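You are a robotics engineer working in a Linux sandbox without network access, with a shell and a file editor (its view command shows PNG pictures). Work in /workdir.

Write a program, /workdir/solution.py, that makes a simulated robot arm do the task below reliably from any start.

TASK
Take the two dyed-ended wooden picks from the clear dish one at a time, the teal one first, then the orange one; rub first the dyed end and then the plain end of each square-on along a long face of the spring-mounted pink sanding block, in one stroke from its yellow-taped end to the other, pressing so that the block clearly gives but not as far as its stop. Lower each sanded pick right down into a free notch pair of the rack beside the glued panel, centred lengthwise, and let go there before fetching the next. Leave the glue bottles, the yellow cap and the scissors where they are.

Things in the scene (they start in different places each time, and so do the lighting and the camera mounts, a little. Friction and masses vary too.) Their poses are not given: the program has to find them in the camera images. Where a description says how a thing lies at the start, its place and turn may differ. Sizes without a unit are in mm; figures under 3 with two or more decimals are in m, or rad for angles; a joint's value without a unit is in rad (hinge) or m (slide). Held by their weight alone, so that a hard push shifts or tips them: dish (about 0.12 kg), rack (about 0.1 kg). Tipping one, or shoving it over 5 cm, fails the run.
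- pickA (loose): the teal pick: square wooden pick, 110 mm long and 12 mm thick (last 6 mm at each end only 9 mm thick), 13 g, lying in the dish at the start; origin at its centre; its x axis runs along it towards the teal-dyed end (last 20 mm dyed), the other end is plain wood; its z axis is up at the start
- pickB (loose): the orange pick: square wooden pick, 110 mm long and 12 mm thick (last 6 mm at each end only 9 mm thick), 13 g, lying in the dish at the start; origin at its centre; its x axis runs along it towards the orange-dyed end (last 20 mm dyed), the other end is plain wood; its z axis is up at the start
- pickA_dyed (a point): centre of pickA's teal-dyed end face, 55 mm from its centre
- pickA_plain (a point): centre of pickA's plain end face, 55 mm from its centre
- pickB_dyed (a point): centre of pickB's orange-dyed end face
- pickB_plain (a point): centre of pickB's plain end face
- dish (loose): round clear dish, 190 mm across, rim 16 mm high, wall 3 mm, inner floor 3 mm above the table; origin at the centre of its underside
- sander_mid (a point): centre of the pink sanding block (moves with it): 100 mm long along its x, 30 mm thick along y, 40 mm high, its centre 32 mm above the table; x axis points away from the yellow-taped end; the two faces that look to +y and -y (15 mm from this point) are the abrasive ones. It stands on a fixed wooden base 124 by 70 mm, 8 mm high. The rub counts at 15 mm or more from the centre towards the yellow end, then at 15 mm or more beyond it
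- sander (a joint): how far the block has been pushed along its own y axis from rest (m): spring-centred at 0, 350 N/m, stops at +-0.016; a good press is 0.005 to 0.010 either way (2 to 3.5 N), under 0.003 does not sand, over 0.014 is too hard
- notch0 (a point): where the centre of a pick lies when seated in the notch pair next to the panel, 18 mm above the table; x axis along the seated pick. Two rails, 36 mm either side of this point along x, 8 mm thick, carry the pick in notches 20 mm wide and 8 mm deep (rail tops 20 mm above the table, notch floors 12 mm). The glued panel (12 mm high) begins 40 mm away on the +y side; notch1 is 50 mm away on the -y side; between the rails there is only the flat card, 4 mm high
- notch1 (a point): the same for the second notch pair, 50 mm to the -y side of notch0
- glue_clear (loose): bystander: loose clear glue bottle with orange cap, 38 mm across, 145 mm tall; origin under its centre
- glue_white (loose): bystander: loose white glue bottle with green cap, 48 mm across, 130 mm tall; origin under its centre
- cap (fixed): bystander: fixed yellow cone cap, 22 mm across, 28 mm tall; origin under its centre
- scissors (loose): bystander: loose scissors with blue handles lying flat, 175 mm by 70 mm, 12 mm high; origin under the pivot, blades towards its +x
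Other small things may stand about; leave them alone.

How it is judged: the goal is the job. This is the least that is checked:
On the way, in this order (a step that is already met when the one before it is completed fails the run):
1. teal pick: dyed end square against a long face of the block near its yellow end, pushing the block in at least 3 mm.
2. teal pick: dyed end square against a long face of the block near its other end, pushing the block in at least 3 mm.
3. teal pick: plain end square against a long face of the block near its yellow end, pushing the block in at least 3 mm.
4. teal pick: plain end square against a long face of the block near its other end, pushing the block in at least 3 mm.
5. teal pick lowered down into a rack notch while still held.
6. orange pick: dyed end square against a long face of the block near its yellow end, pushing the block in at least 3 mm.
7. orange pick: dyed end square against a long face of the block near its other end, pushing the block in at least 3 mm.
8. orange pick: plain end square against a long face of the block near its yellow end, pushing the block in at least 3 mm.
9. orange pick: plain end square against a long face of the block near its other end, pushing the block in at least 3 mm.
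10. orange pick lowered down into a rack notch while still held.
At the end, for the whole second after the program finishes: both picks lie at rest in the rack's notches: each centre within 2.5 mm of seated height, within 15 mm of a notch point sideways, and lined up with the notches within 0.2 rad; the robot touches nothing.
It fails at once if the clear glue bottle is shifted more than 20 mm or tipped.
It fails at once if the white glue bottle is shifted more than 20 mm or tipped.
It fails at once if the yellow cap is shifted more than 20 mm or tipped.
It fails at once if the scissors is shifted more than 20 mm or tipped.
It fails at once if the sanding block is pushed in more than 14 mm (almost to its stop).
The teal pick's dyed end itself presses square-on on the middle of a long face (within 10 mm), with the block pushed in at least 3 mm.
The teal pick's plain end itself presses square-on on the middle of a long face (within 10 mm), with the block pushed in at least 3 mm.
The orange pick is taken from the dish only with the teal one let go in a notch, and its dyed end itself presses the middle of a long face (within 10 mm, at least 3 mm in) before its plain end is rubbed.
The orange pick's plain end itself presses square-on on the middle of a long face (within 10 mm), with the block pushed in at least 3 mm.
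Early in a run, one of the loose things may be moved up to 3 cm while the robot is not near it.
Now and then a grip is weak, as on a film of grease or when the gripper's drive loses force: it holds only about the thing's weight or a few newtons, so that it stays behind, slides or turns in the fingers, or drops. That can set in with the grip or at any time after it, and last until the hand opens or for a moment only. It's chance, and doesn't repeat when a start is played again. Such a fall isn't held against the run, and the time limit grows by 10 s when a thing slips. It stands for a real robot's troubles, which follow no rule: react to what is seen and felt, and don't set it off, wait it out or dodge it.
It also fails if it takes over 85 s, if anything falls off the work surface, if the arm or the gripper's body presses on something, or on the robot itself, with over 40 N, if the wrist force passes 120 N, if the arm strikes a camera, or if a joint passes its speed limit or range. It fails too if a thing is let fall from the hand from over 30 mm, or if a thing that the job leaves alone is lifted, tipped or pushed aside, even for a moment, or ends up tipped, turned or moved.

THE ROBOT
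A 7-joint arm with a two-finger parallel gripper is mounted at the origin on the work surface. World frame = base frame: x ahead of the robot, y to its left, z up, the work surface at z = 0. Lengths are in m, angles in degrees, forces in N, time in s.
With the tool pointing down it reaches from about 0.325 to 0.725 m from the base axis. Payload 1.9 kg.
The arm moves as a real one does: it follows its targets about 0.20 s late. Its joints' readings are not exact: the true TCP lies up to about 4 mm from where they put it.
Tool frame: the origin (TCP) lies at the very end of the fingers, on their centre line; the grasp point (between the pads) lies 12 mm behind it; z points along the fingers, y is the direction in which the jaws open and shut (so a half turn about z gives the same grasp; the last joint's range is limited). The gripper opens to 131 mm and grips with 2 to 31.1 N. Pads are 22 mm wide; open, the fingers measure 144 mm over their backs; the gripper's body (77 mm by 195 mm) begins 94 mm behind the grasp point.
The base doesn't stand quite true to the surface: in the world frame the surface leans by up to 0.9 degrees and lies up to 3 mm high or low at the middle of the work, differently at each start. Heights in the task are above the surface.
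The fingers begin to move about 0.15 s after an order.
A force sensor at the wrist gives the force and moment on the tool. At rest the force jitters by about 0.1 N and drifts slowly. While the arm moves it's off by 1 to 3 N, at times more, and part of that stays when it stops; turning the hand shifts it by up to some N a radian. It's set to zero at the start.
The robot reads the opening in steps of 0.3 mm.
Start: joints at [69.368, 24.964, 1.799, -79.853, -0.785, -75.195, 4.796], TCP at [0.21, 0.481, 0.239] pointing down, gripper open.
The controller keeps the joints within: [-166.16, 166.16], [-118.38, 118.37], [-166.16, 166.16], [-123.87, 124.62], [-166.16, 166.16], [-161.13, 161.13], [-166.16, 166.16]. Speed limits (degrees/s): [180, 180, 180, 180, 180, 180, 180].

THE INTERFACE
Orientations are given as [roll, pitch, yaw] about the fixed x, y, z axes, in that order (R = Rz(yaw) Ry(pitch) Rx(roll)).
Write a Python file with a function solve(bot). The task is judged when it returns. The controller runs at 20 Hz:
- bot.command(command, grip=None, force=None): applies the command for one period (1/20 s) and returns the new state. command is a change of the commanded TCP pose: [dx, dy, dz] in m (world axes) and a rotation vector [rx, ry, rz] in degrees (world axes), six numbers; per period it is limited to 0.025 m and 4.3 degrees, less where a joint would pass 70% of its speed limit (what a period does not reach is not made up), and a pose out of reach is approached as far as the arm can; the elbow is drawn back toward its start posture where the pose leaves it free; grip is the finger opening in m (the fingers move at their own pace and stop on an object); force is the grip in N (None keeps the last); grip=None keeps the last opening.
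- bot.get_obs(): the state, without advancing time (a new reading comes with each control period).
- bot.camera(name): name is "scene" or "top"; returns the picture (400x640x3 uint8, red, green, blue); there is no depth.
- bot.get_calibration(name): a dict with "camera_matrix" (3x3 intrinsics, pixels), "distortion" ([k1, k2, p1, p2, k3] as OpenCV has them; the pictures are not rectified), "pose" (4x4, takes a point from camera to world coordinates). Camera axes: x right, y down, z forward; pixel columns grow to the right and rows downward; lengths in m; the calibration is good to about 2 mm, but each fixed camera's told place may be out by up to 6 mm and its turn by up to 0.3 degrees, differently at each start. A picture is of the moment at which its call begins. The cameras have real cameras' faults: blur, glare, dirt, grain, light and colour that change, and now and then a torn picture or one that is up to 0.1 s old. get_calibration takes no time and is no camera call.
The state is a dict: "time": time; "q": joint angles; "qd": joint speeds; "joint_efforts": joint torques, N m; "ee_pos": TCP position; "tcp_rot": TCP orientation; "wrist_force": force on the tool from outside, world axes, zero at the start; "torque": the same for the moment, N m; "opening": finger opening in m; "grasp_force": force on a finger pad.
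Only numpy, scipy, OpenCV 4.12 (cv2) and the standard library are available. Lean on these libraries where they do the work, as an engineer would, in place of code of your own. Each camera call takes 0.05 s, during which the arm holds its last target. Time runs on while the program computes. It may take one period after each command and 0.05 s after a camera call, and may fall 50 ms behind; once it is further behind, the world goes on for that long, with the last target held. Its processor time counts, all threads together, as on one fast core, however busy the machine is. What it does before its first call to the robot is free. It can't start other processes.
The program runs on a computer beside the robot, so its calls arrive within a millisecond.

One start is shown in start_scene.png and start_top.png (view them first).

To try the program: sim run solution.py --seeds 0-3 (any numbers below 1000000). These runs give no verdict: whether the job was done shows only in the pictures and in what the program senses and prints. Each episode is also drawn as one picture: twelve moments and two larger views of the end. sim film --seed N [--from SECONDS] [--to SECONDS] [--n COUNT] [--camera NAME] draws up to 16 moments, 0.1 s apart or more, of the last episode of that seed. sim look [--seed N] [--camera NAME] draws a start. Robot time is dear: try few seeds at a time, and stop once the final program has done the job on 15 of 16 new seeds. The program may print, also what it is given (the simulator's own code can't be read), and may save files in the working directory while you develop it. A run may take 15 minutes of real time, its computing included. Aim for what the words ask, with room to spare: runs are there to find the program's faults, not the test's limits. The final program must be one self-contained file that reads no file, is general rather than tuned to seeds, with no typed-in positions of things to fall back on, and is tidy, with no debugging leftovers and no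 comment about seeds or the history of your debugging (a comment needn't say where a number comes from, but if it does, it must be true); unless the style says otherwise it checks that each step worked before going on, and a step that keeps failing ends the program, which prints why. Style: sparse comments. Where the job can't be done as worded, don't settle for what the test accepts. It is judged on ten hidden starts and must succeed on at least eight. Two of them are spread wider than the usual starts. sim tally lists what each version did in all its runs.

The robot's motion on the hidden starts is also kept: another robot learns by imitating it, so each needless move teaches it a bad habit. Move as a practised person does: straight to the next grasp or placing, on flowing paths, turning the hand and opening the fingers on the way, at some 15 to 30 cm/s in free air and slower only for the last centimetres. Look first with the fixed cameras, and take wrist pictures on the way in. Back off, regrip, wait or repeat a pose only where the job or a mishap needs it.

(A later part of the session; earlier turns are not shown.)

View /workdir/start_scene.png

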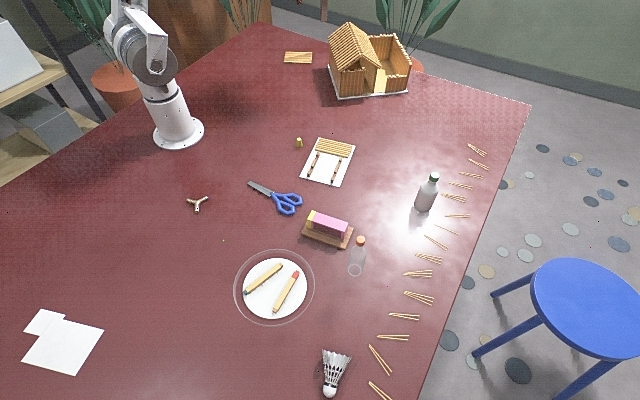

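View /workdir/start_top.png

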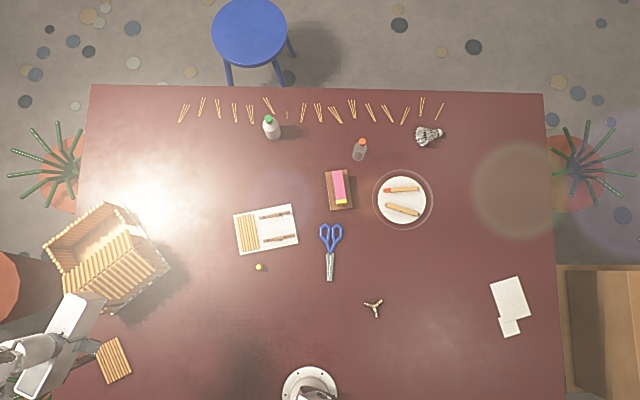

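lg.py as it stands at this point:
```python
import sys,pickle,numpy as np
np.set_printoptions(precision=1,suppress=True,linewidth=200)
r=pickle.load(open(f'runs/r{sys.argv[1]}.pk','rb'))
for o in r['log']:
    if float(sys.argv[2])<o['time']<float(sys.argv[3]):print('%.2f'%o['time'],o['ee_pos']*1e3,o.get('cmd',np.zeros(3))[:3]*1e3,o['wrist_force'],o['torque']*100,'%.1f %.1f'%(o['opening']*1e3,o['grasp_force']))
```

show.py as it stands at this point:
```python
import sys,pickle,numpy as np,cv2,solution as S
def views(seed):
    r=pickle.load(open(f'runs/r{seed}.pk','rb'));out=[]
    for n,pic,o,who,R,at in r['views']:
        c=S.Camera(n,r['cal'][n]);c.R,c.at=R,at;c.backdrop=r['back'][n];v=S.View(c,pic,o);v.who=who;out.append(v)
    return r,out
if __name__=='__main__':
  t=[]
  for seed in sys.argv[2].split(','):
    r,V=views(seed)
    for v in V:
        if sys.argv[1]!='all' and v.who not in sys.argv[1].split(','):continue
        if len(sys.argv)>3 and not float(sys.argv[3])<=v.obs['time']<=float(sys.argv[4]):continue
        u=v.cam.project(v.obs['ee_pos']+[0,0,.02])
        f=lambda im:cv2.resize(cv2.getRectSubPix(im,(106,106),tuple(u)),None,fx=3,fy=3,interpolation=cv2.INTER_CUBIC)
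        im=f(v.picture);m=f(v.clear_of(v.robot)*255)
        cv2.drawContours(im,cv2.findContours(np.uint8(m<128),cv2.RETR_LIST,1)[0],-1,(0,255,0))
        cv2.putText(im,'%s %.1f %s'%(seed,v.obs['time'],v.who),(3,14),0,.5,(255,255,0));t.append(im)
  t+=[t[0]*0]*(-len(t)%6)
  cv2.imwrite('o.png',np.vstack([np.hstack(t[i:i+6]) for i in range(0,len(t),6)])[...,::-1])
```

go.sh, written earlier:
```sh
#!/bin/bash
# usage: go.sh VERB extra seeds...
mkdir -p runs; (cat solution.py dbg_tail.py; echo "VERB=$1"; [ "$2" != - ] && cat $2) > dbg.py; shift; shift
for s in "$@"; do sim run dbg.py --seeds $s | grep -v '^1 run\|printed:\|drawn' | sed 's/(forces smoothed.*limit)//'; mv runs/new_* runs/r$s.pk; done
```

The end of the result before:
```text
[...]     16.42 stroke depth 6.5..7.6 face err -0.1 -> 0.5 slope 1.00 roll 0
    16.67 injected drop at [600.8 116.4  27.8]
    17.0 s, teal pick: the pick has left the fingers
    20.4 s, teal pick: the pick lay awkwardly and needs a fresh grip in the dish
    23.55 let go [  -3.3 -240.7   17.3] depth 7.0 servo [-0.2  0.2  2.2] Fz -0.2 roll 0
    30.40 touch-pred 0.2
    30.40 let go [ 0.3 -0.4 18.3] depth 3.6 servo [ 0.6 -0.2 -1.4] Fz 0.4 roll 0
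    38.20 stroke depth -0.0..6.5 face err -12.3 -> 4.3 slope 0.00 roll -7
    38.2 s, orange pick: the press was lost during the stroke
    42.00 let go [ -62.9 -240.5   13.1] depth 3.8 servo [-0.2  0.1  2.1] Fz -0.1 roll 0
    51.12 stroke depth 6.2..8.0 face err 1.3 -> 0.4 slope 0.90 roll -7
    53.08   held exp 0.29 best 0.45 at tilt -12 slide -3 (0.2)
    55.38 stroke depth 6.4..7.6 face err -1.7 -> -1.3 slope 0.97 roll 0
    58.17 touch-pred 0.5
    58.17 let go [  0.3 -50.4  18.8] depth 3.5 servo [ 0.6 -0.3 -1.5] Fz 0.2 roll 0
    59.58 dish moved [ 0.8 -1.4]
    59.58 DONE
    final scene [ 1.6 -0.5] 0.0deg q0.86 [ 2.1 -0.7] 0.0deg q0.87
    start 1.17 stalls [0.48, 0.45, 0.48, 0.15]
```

```bash
cd /workdir; python3 lg.py 14 36.5 38.8; python3 show.py all 14 33 46
```

View /workdir/o.png

```text
36.55 [642.3 277.2  53.2] [640.5 274.6  33. ] [-0.1  0.6  0.3] [8.7 3.9 0.5] 11.7 25.0
36.60 [642.  277.2  47. ] [639.4 273.4  30.4] [0.2 0.7 0.3] [ 5.9  5.5 -0.1] 11.7 25.0
36.65 [641.3 276.1  41.7] [638.7 272.5  28.6] [-0.2  0.5 -0.7] [ 4.8  4.6 -0.4] 11.7 25.0
36.70 [640.6 274.9  37.6] [638.2 271.9  27.5] [ 0.1  0.6 -0.5] [ 4.   6.9 -0.8] 11.7 25.0
36.80 [639.2 273.5  32.2] [638.  271.6  27. ] [ 0.1  0.3 -0.3] [4.4 6.7 0. ] 11.7 25.0
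36.85 [638.8 273.2  30.7] [637.9 271.6  26.8] [ 0.1  0.6 -0.3] [ 5.   6.8 -0.1] 11.7 25.0
36.90 [638.7 272.7  29.7] [637.9 271.5  26.8] [ 0.1  0.2 -0.3] [ 4.8  6.7 -0.1] 11.7 25.0
37.00 [638.5 271.4  28.3] [637.4 270.   27.1] [-0.1  0.2 -0.4] [ 3.3  5.7 -0.7] 11.7 25.0
37.05 [638.5 271.   27.9] [636.5 268.8  27.1] [ 0.4  0.2 -0.2] [ 3.1  4.7 -0.3] 11.7 25.0
37.10 [638.  270.8  27.1] [635.5 267.7  27.1] [ 0.4 -0.  -0.1] [6.  3.6 0.6] 11.7 25.0
37.15 [637.1 270.1  26.4] [634.5 266.5  27.1] [ 0.5 -0.  -0.3] [ 4.7  5.5 -0.7] 11.7 25.0
37.20 [636.2 269.1  26.2] [633.6 265.4  27.1] [-0.2 -0.  -0.5] [3.9 6.  0.1] 11.7 25.0
37.25 [635.7 268.   26.5] [632.6 264.2  27.1] [-0.1  0.  -0.3] [4.5 5.5 0. ] 11.7 25.0
37.30 [635.  267.1  26.8] [631.7 263.1  27.1] [ 0.2 -0.   0.1] [ 4.1  5.1 -0.4] 11.7 25.0
37.35 [634.1 266.2  27. ] [630.7 261.9  27.1] [ 0.3  0.1 -0.1] [ 4.3  5.1 -0.7] 11.7 25.0
37.40 [633.1 265.3  27. ] [629.7 260.8  27.1] [ 0.4  0.3 -0. ] [ 3.8  5.5 -0.7] 11.7 25.0
37.45 [632.1 264.3  27. ] [628.8 259.6  27.1] [0.4 0.5 0. ] [ 5.   5.3 -1.1] 11.7 25.0
37.50 [631.2 263.2  27. ] [627.8 258.5  27.1] [-0.2  0.2  0.1] [4.6 4.7 0.1] 11.7 25.0
37.55 [630.3 261.9  27.1] [626.8 257.3  27.1] [-0.1 -0.1  0.3] [ 4.7  5.3 -0.3] 11.7 25.0
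37.60 [629.5 260.7  27.2] [625.9 256.2  27.1] [ 0.3  0.3 -0.4] [9.5 1.4 0.7] 11.7 25.0
37.65 [628.8 259.7  27.3] [624.9 255.1  27.1] [ 0.   0.6 -0.3] [14.7 -3.8  1.3] 11.7 25.0
37.70 [628.1 259.   27.4] [625.3 255.5  27.1] [1.1 1.3 0. ] [ 20.4 -11.    2.6] 11.7 25.0
37.75 [627.3 258.2  27.6] [625.3 255.6  27.1] [ 1.2  0.8 -0.2] [ 26.4 -15.3   3.8] 11.7 25.0
37.80 [626.8 257.6  27.7] [625.3 255.6  27.1] [ 1.3  1.2 -0.5] [ 30.9 -18.6   3.6] 11.7 25.0
37.85 [626.5 257.3  27.7] [625.3 255.5  27.1] [ 1.4  1.3 -0.1] [ 32.5 -21.1   5.4] 11.7 25.0
37.90 [626.2 256.8  27.6] [625.3 255.5  27.1] [ 1.7  1.4 -0.2] [ 37.9 -20.2   4.1] 11.7 25.0
37.95 [626.  256.6  27.6] [625.3 255.5  27.1] [1.8 1.7 0.2] [ 40.1 -18.7   4.5] 11.7 25.0
38.00 [625.9 256.4  27.6] [625.2 255.4  27.1] [1.5 2.  0.2] [ 38.8 -19.7   4.7] 11.7 25.0
38.05 [625.8 256.4  27.6] [625.1 255.2  27.1] [1.6 1.8 0.2] [ 39.7 -21.1   4. ] 11.7 25.0
38.10 [625.7 256.2  27.5] [625.3 255.   27.1] [1.5 2.1 0.3] [ 41.  -21.9   4.3] 11.7 25.0
38.15 [625.6 256.1  27.5] [626.  254.4  27.1] [1.8 2.1 0.4] [ 42.9 -22.    4.5] 11.7 25.0
38.20 [625.3 255.6  27.4] [627.1 253.5  27.1] [1.2 1.4 0.1] [ 27.7 -10.7   2.6] 11.7 14.0
38.25 [625.  254.7  26.9] [627.1 253.6  27.1] [ 1.1  1.3 -0.2] [25.3 -6.2  2. ] 11.7 25.0
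38.30 [625.3 253.7  26.7] [627.5 254.1  27.2] [ 0.2  0.6 -0.1] [21.7 -4.   1.7] 11.7 25.0
38.35 [625.8 253.   27. ] [628.5 255.2  27.4] [ 0.2  0.6 -0.1] [21.2 -4.2  2.2] 11.7 25.0
38.40 [626.5 252.9  27.4] [630.1 257.1  28.1] [ 0.4  0.4 -0.3] [18.8 -4.   1.2] 11.7 25.0
38.45 [627.2 253.3  27.7] [632.2 259.6  29.9] [ 0.5  0.4 -0.2] [13.1  0.6 -0.2] 11.7 25.0
38.50 [628. 254.  28.] [634.6 262.4  33.5] [ 0.1  0.3 -0.2] [ 5.4  4.6 -0.1] 11.7 25.0
38.55 [629.1 255.4  28.5] [636.7 265.   39.4] [ 0.   0.6 -0.3] [ 2.1  6.9 -0.9] 11.7 25.0
38.60 [630.7 257.5  29.9] [638.2 266.6  47.5] [-0.2  0.2 -0.7] [3.2 5.  0.6] 11.7 25.0
38.65 [632.4 260.1  32.7] [639.  266.4  56.7] [-0.6  0.1 -0.5] [5.2 4.9 0.4] 11.7 25.0
38.70 [634.  262.7  37.3] [638.9 263.9  65.8] [1.  0.  0.1] [ 6.1  6.3 -0.5] 11.7 25.0
38.75 [635.3 264.4  43.1] [638.3 258.8  73.3] [ 1.   1.2 -0.3] [8.3 2.9 1.3] 11.7 25.0
```

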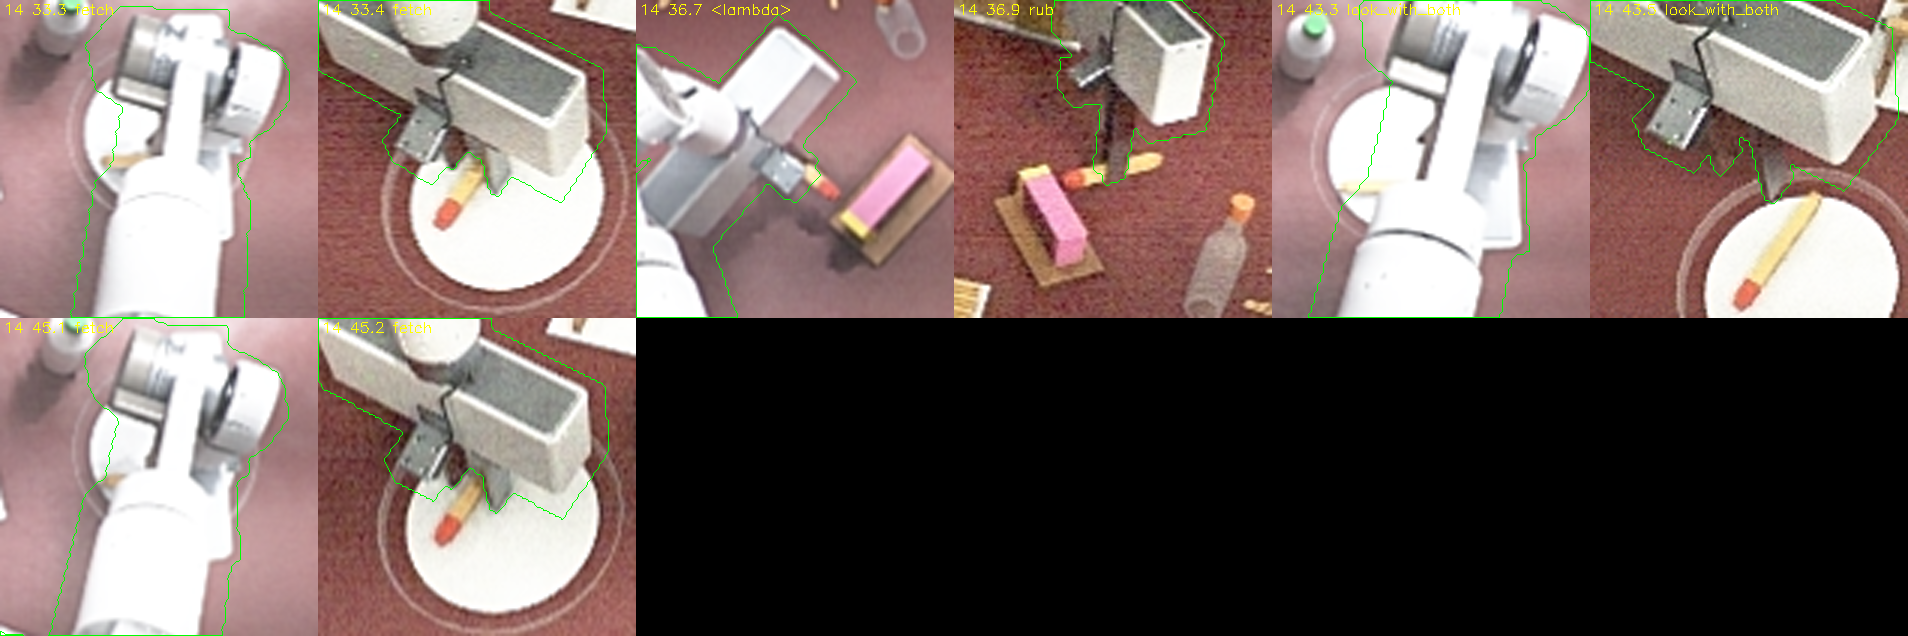

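```bash
cd /workdir; export OMP_NUM_THREADS=1; python3 - <<'E'
import ast,re,collections
s=open('solution.py').read();t=ast.parse(s)
names=set()
for n in ast.walk(t):
    if isinstance(n,ast.Name) and isinstance(n.ctx,ast.Store):names.add(n.id)
    if isinstance(n,ast.Attribute) and isinstance(n.ctx,ast.Store):names.add(n.attr)
    if isinstance(n,(ast.FunctionDef,ast.ClassDef)):names.add(n.name)
    if isinstance(n,ast.arg):names.add(n.arg)
print([n for n in names if len(re.findall(r'\b'+n+r'\b',s))<2])
print([i+1 for i,l in enumerate(s.split('\n')) if len(l)>120])
E
grep -n '#' solution.py; sim run solution.py --seeds 2000-2003
```

```text
[]
[]
33:# Pictures are handled as brightness, red minus green, and green minus blue.
74:# ---------------------------------------------------------------- models (mm)
151:# ---------------------------------------------------------------- vision
777:# ---------------------------------------------------------------- motion
785:        # Commands add to the controller's start target, which the first readings miss by some mm.
852:                # Overcorrect briefly, to cancel the descent that the lagging arm still has to make.
898:# ---------------------------------------------------------------- the job
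905:        # The held pick's dyed end points along sign * x; its centre is at (slide, 0, depth).
944:    # Planning
1018:    # Steps
seed 2000: ran (40.16 s, 0.86 s of it while the program computed)
  peaks (forces smoothed over 0.04 s; joint_speed as a share of its limit): {'wrist_N': 11.6, 'joint_speed': 0.43}
  printed:
    Both picks are sanded and racked.
seed 2001: ran (37.07 s, 0.92 s of it while the program computed)
  peaks (forces smoothed over 0.04 s; joint_speed as a share of its limit): {'wrist_N': 8.92, 'joint_speed': 0.49}
  printed:
    Both picks are sanded and racked.
seed 2002: ran (41.47 s, 0.82 s of it while the program computed)
  peaks (forces smoothed over 0.04 s; joint_speed as a share of its limit): {'wrist_N': 12.39, 'joint_speed': 0.52}
  printed:
    Both picks are sanded and racked.
seed 2003: ran (42.48 s, 0.88 s of it while the program computed)
  peaks (forces smoothed over 0.04 s; joint_speed as a share of its limit): {'wrist_N': 6.67, 'joint_speed': 0.39}
  printed:
    Both picks are sanded and racked.
seed 2000 drawn, picture: /workdir/pics/film_165_2000.png
seed 2001 drawn, picture: /workdir/pics/film_165_2001.png
seed 2002 drawn, picture: /workdir/pics/film_165_2002.png
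seed 2003 drawn, picture: /workdir/pics/film_165_2003.png
4 run
```

View /workdir/pics/film_165_2000.png

```bash
cd /workdir; sim run solution.py --seeds 2004-2009 | grep -v drawn; sim tally | tail -2
```

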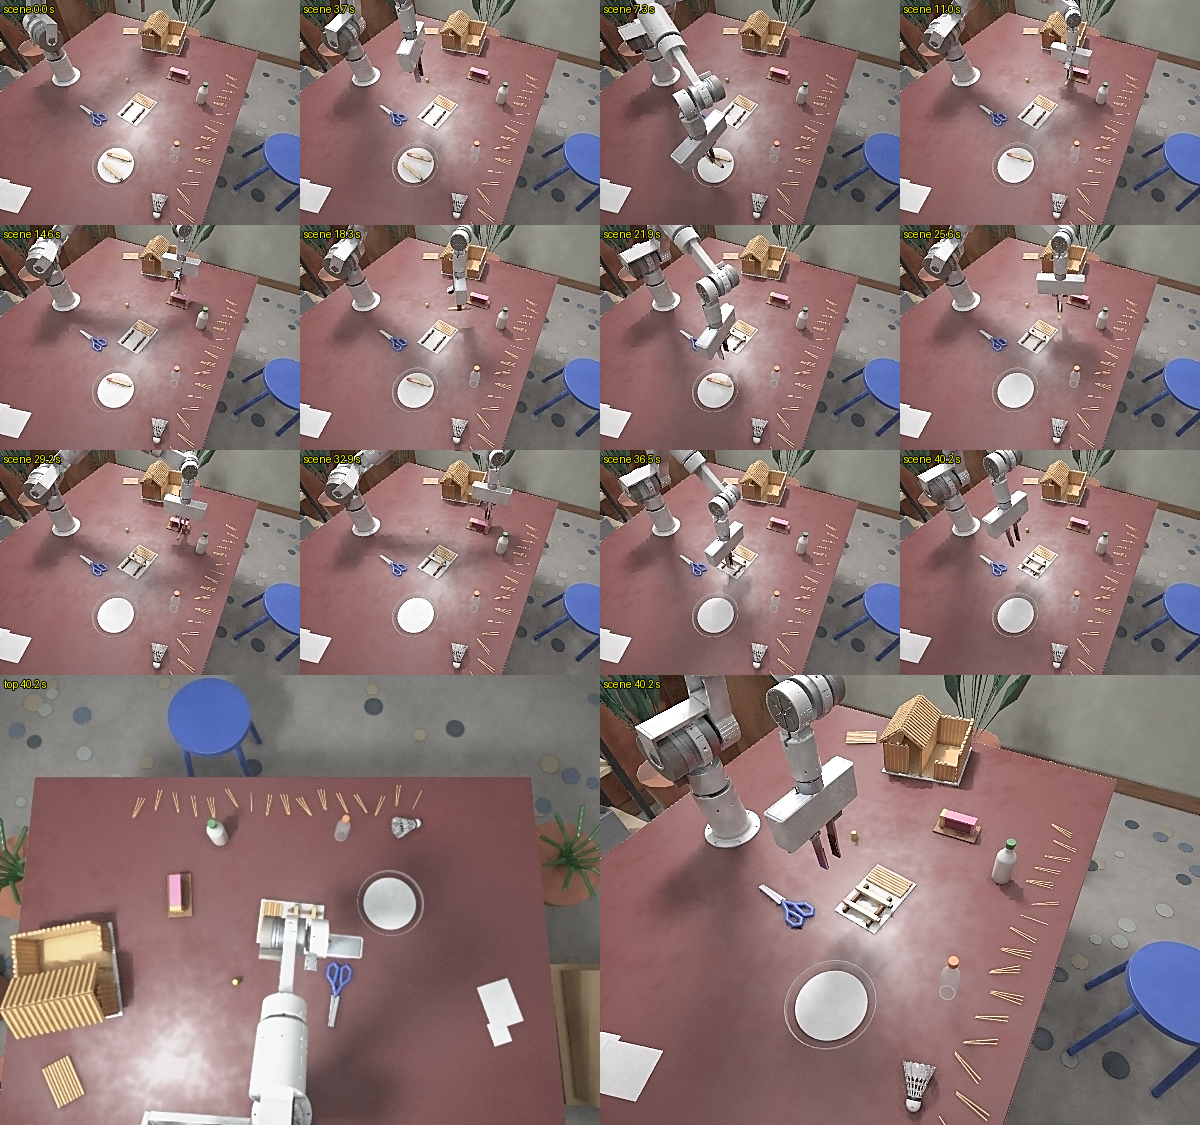

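```text
seed 2004: ran (43.74 s, 1.14 s of it while the program computed)
  peaks (forces smoothed over 0.04 s; joint_speed as a share of its limit): {'wrist_N': 9.4, 'joint_speed': 0.31}
  printed:
    5.1 s, teal pick: the pick has left the fingers
    Both picks are sanded and racked.
seed 2005: ran (36.83 s, 0.88 s of it while the program computed)
  peaks (forces smoothed over 0.04 s; joint_speed as a share of its limit): {'wrist_N': 10.73, 'joint_speed': 0.57}
  printed:
    Both picks are sanded and racked.
seed 2006: ran (37.5 s, 0.85 s of it while the program computed)
  peaks (forces smoothed over 0.04 s; joint_speed as a share of its limit): {'wrist_N': 8.31, 'joint_speed': 0.48}
  printed:
    Both picks are sanded and racked.
seed 2007: ran (43.02 s, 1.02 s of it while the program computed)
  peaks (forces smoothed over 0.04 s; joint_speed as a share of its limit): {'wrist_N': 11.48, 'joint_speed': 0.54}
  printed:
    Both picks are sanded and racked.
seed 2008: ran (36.63 s, 0.78 s of it while the program computed)
  peaks (forces smoothed over 0.04 s; joint_speed as a share of its limit): {'wrist_N': 10.11, 'joint_speed': 0.26}
  printed:
    Both picks are sanded and racked.
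seed 2009: ran (36.15 s, 0.85 s of it while the program computed)
  peaks (forces smoothed over 0.04 s; joint_speed as a share of its limit): {'wrist_N': 11.25, 'joint_speed': 0.37}
  printed:
    Both picks are sanded and racked.
6 run
version 20, dbg.py: 1 runs, on seeds 14; peak wrist force 8 N, highest fall 6 mm, largest shift of a thing to be left alone 0 mm
version 21, solution.py as it stands: 10 runs, on seeds 2000-2009; peak wrist force 12 N, highest fall 8 mm, largest shift of a thing to be left alone 0 mm
```

```bash
cd /workdir; sim run solution.py --seeds 2010-2015 | grep -v drawn; sim tally | tail -1; python3 - <<'E'
import cv2,glob,numpy as np
t=[]
for s in range(2000,2016):
    im=cv2.imread(sorted(glob.glob(f'pics/film_*_{s}.png'))[-1])[675:,600:]
    c=cv2.resize(im[150:300,190:370],None,fx=2.6,fy=2.6,interpolation=cv2.INTER_CUBIC);cv2.putText(c,str(s),(4,20),0,.7,(0,255,255),2);t.append(c)
cv2.imwrite('o.png',np.vstack([np.hstack(t[i:i+4]) for i in range(0,16,4)]))
t=[cv2.resize(cv2.imread(sorted(glob.glob(f'pics/film_*_{s}.png'))[-1])[675:,:600],(480,360)) for s in range(2000,2016)]
cv2.imwrite('o2.png',np.vstack([np.hstack(t[i:i+4]) for i in range(0,16,4)]))
E
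```

View /workdir/o.png

View /workdir/o2.png

```text
seed 2010: ran (36.99 s, 0.84 s of it while the program computed)
  peaks (forces smoothed over 0.04 s; joint_speed as a share of its limit): {'wrist_N': 9.69, 'joint_speed': 0.33}
  printed:
    Both picks are sanded and racked.
seed 2011: ran (40.48 s, 0.92 s of it while the program computed)
  peaks (forces smoothed over 0.04 s; joint_speed as a share of its limit): {'wrist_N': 10.44, 'joint_speed': 0.53}
  printed:
    Both picks are sanded and racked.
seed 2012: ran (37.88 s, 0.82 s of it while the program computed)
  peaks (forces smoothed over 0.04 s; joint_speed as a share of its limit): {'wrist_N': 10.71, 'joint_speed': 0.5}
  printed:
    Both picks are sanded and racked.
seed 2013: ran (43.48 s, 0.88 s of it while the program computed)
  peaks (forces smoothed over 0.04 s; joint_speed as a share of its limit): {'wrist_N': 10.33, 'joint_speed': 0.39}
  printed:
    Both picks are sanded and racked.
seed 2014: ran (83.92 s, 2.07 s of it while the program computed)
  peaks (forces smoothed over 0.04 s; joint_speed as a share of its limit): {'wrist_N': 15.87, 'joint_speed': 0.57}
  printed:
    22.1 s, orange pick: the teal pick is not lying in the notches
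    26.4 s, teal pick: the fingers did not close on the pick
    31.0 s, teal pick: the pick lay awkwardly and needs a fresh grip in the dish
    41.2 s, orange pick: the teal pick is not lying in the notches
    45.8 s, teal pick: the fingers did not close on the pick
    50.5 s, teal pick: the pick lay awkwardly and needs a fresh grip in the dish
    60.7 s, orange pick: the teal pick is not lying in the notches
    67.9 s, teal pick: the pick lay awkwardly and needs a fresh grip in the dish
    78.1 s, orange pick: the teal pick is not lying in the notches
    82.6 s, teal pick: the fingers did not close on the pick
    Stopped: 6 tries with the teal pick failed, the last because the fingers did not close on the pick
seed 2015: ran (37.39 s, 0.79 s of it while the program computed)
  peaks (forces smoothed over 0.04 s; joint_speed as a share of its limit): {'wrist_N': 7.93, 'joint_speed': 0.56}
  printed:
    Both picks are sanded and racked.
6 run
version 21, solution.py as it stands: 16 runs, on seeds 2000-2015; peak wrist force 16 N, highest fall 8 mm, largest shift of a thing to be left alone 0 mm
```

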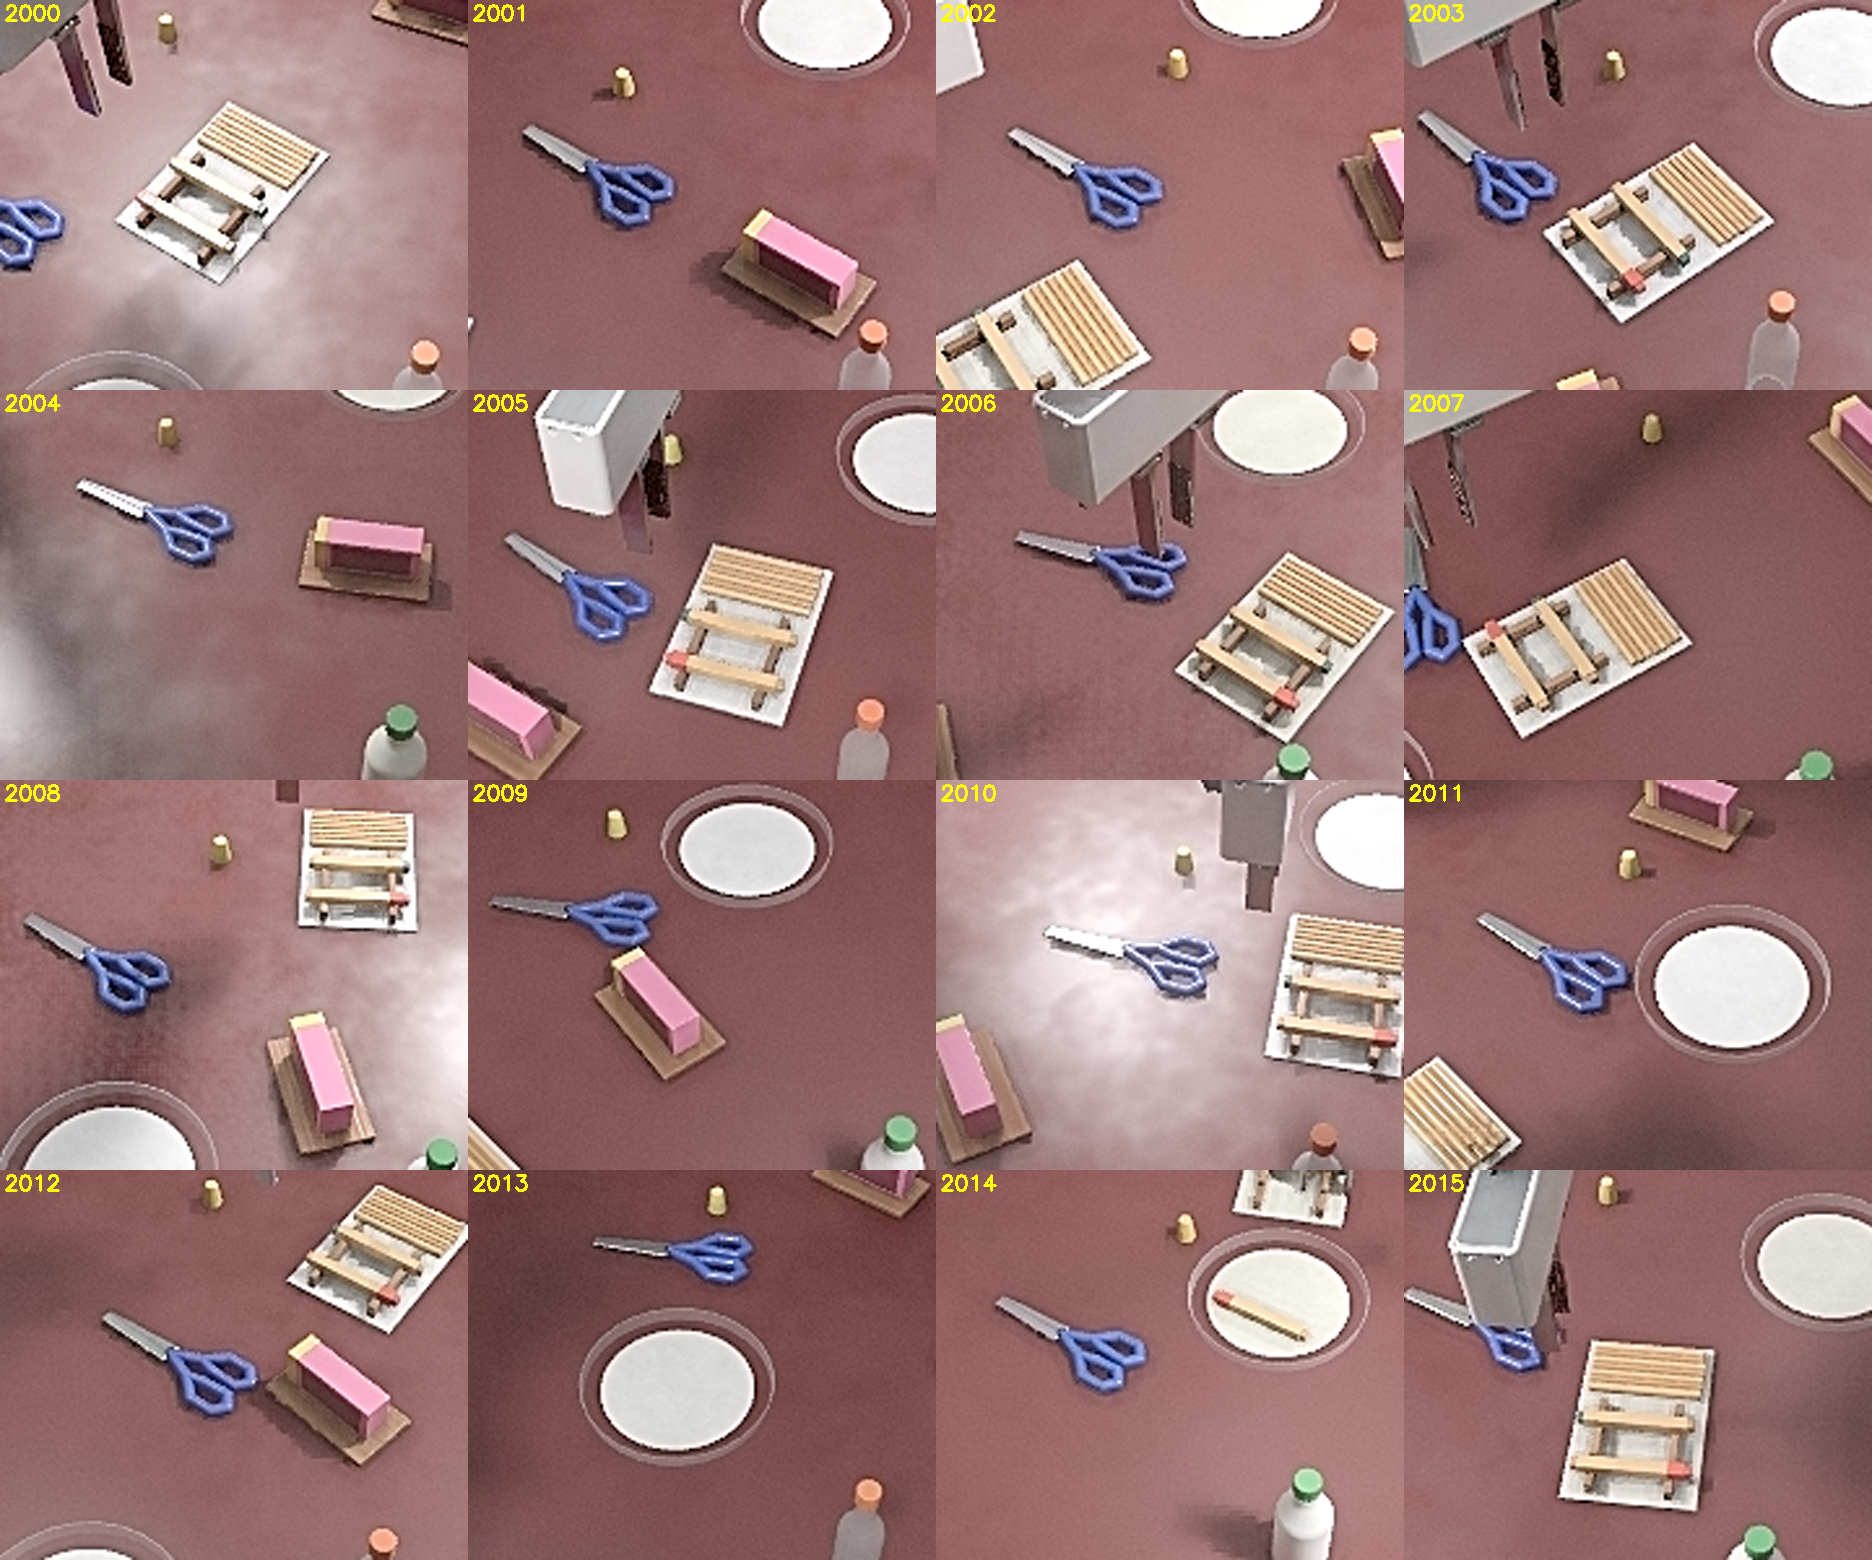

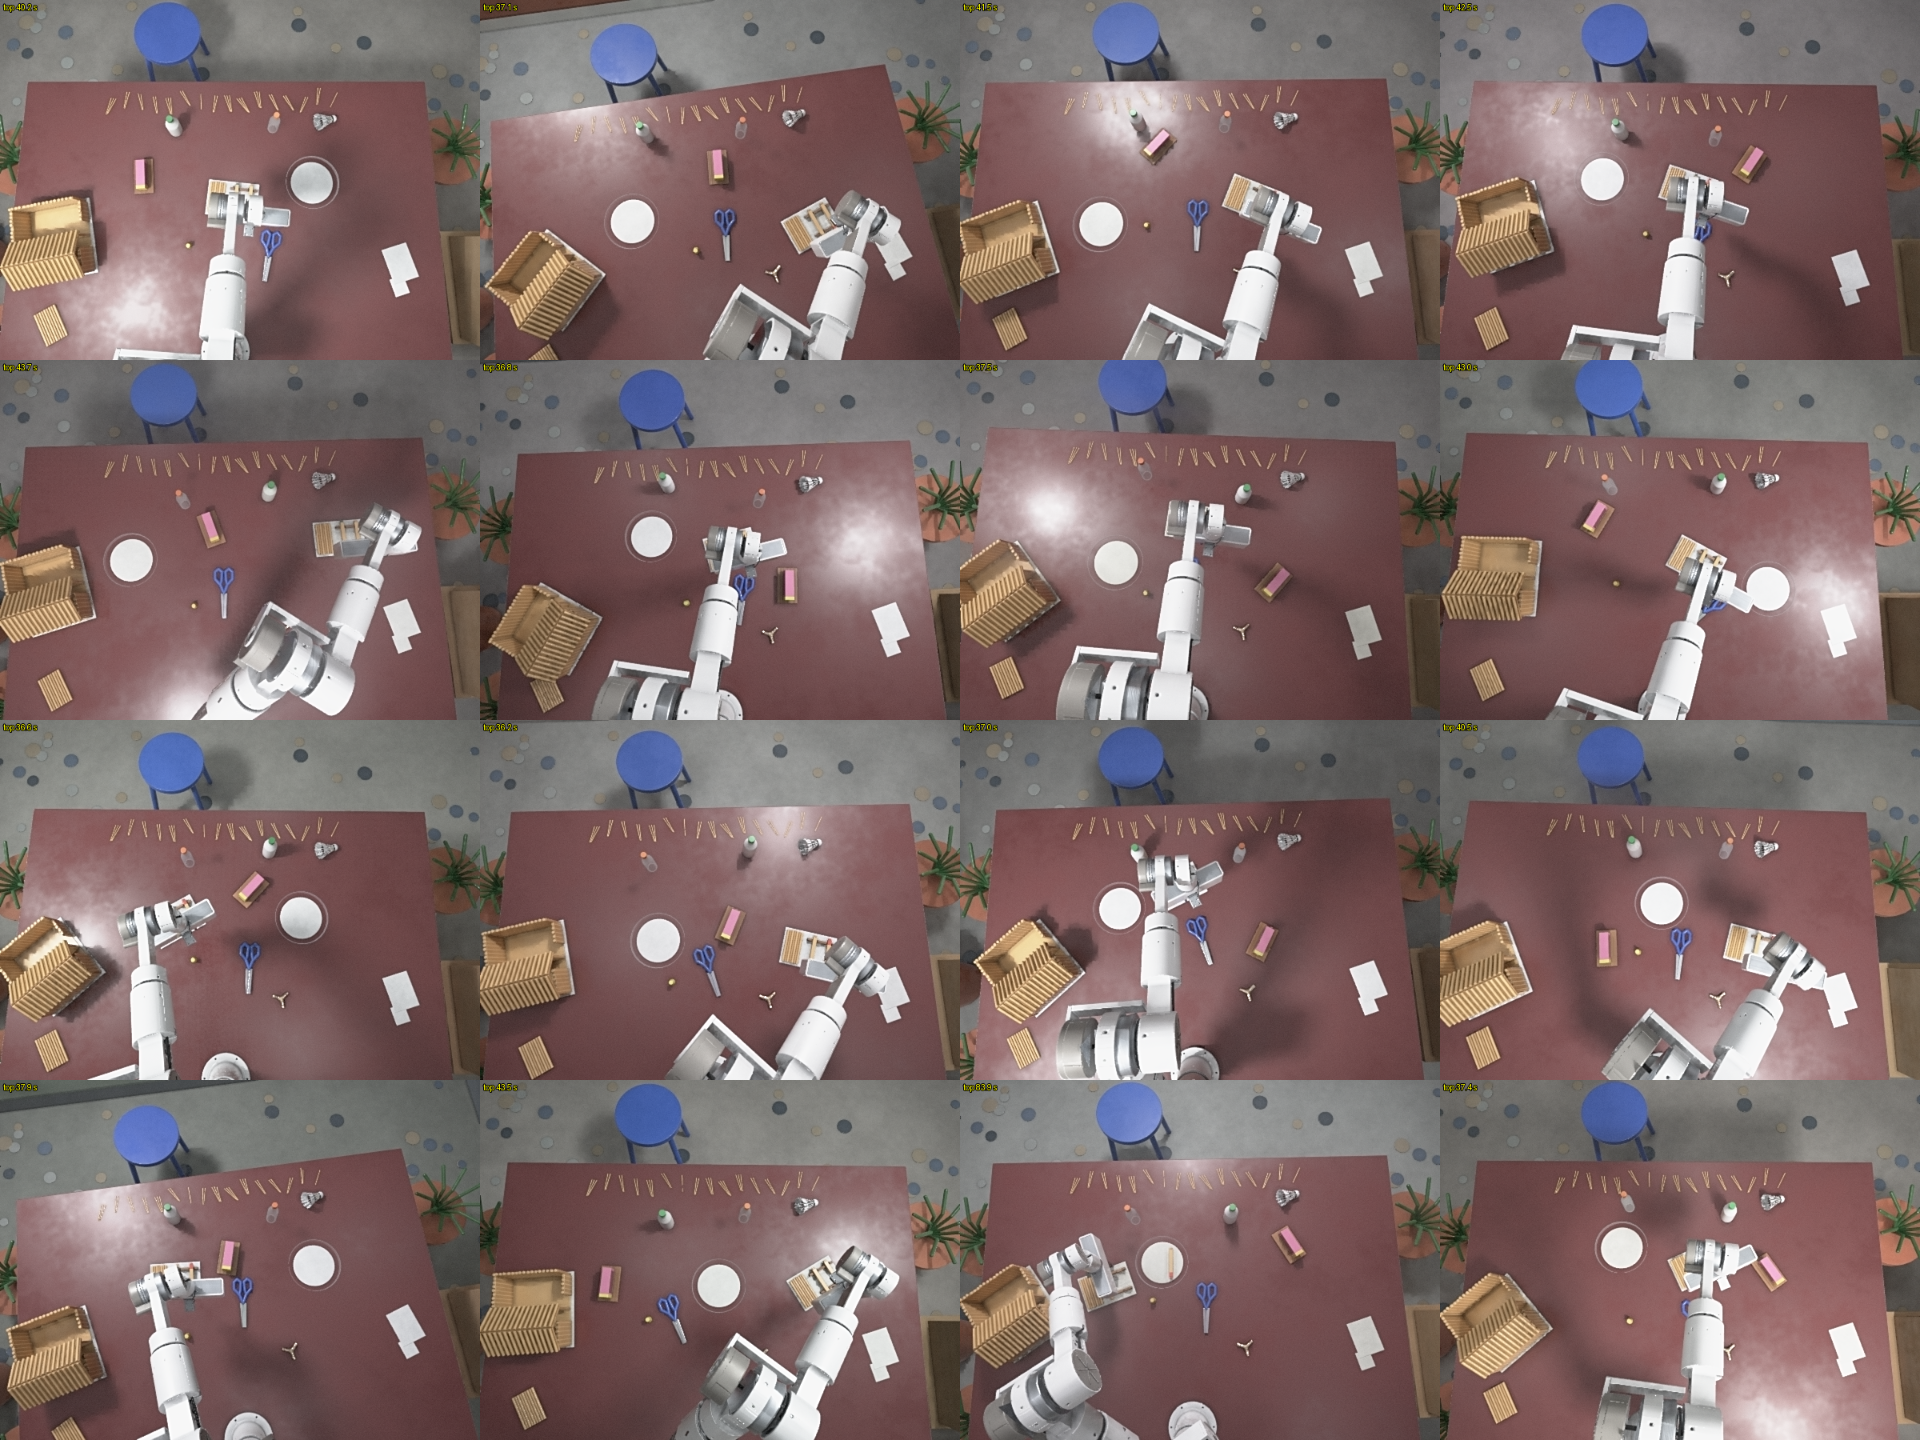

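```bash
cd /workdir; export OMP_NUM_THREADS=1; cp solution.py v21.py; cat > x.py <<'E'
_step2=Arm.step
def step2(s,*a,**k):
    if s.obs['time']>27.5: raise Failure('cap')
    _step2(s,*a,**k)
Arm.step=step2
E
./go.sh 1 x.py 2014 | grep -v hand; python3 - <<'E'
from show import *
r,V=views(2014);R,o0=r['rack'];t=[]
for v in V:
    if 20<v.obs['time']<25:
        P=S.grid((0,0),(.12,.13),.0008,.018)@R.T+o0
        im=cv2.remap(v.picture,v.cam.project(P).astype(np.float32),None,cv2.INTER_CUBIC)
        cv2.putText(im,'%.1f %s %s'%(v.obs['time'],v.cam.name,v.who),(3,14),0,.5,(255,255,0));t.append(im)
t+=[t[0]*0]*(-len(t)%5)
cv2.imwrite('o.png',np.vstack([np.hstack(t[i:i+5]) for i in range(0,len(t),5)])[...,::-1])
E
```

View /workdir/o.png

```text
seed 2014: ran (29.0 s, 0.95 s of it while the program computed)
  peaks : {'wrist_N': 15.66, 'joint_speed': 0.41}
    3.10   there scene True [-0.   1.6  0.3] q0.89 seen 1.0
    4.70 touch-pred 1.8
    6.20   rack top True [-21.6 -13.6   0.4] q0.95 seen 0.72
    6.45   rack scene False [0. 0. 0.] q0.95 seen 0.05
    7.95   held exp 0.67 best 0.70 at tilt 4 slide 36 (0.8)
    10.25 stroke depth 7.1..7.8 face err -1.7 -> -1.3 slope 0.95 roll 0
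    13.85   held exp 0.74 best 0.79 at tilt 0 slide -39 (0.8)
    16.10 stroke depth 6.1..7.4 face err -0.3 -> -0.4 slope 1.00 roll 0
    18.05   rack top True [0. 0. 0.] q0.96 seen 0.69
    18.70   rack scene True [0. 0. 0.] q0.96 seen 0.76
    19.50   held exp 0.00 best 0.00 at tilt -4 slide 6 (0.8)
    20.45 touch-pred 1.0
    20.45 let go [-0.2  0.  19.1] depth 3.9 servo [ 0.5  0.2 -1.5] Fz 0.4 roll 0
    21.90   there scene True [-1.6 -0.6 -0. ] q0.96 seen 1.0
    22.10   there scene False [  5.9  18.6 -23.4] q0.48 seen 0.8
    22.10   there top None [  5.9  18.6 -23.4] q0.48 seen 0.0
    22.10   there scene False [  5.4  20.9 -28.8] q0.51 seen 0.8
    22.10   there top None [  5.4  20.9 -28.8] q0.51 seen 0.0
    22.1 s, orange pick: the teal pick is not lying in the notches
    22.95   rack top False [0. 0. 0.] q0.51 seen 0.04
    22.95   rack scene False [0. 0. 0.] q0.51 seen 0.42
    26.9 s, teal pick: the fingers did not close on the pick
    27.53 STOP cap
    final scene [-43.8 -73.9] 88.6deg q0.50 [  70.2 -167.2] -12.1deg q0.95
    start 1.15 stalls [0.25, 0.43]
```

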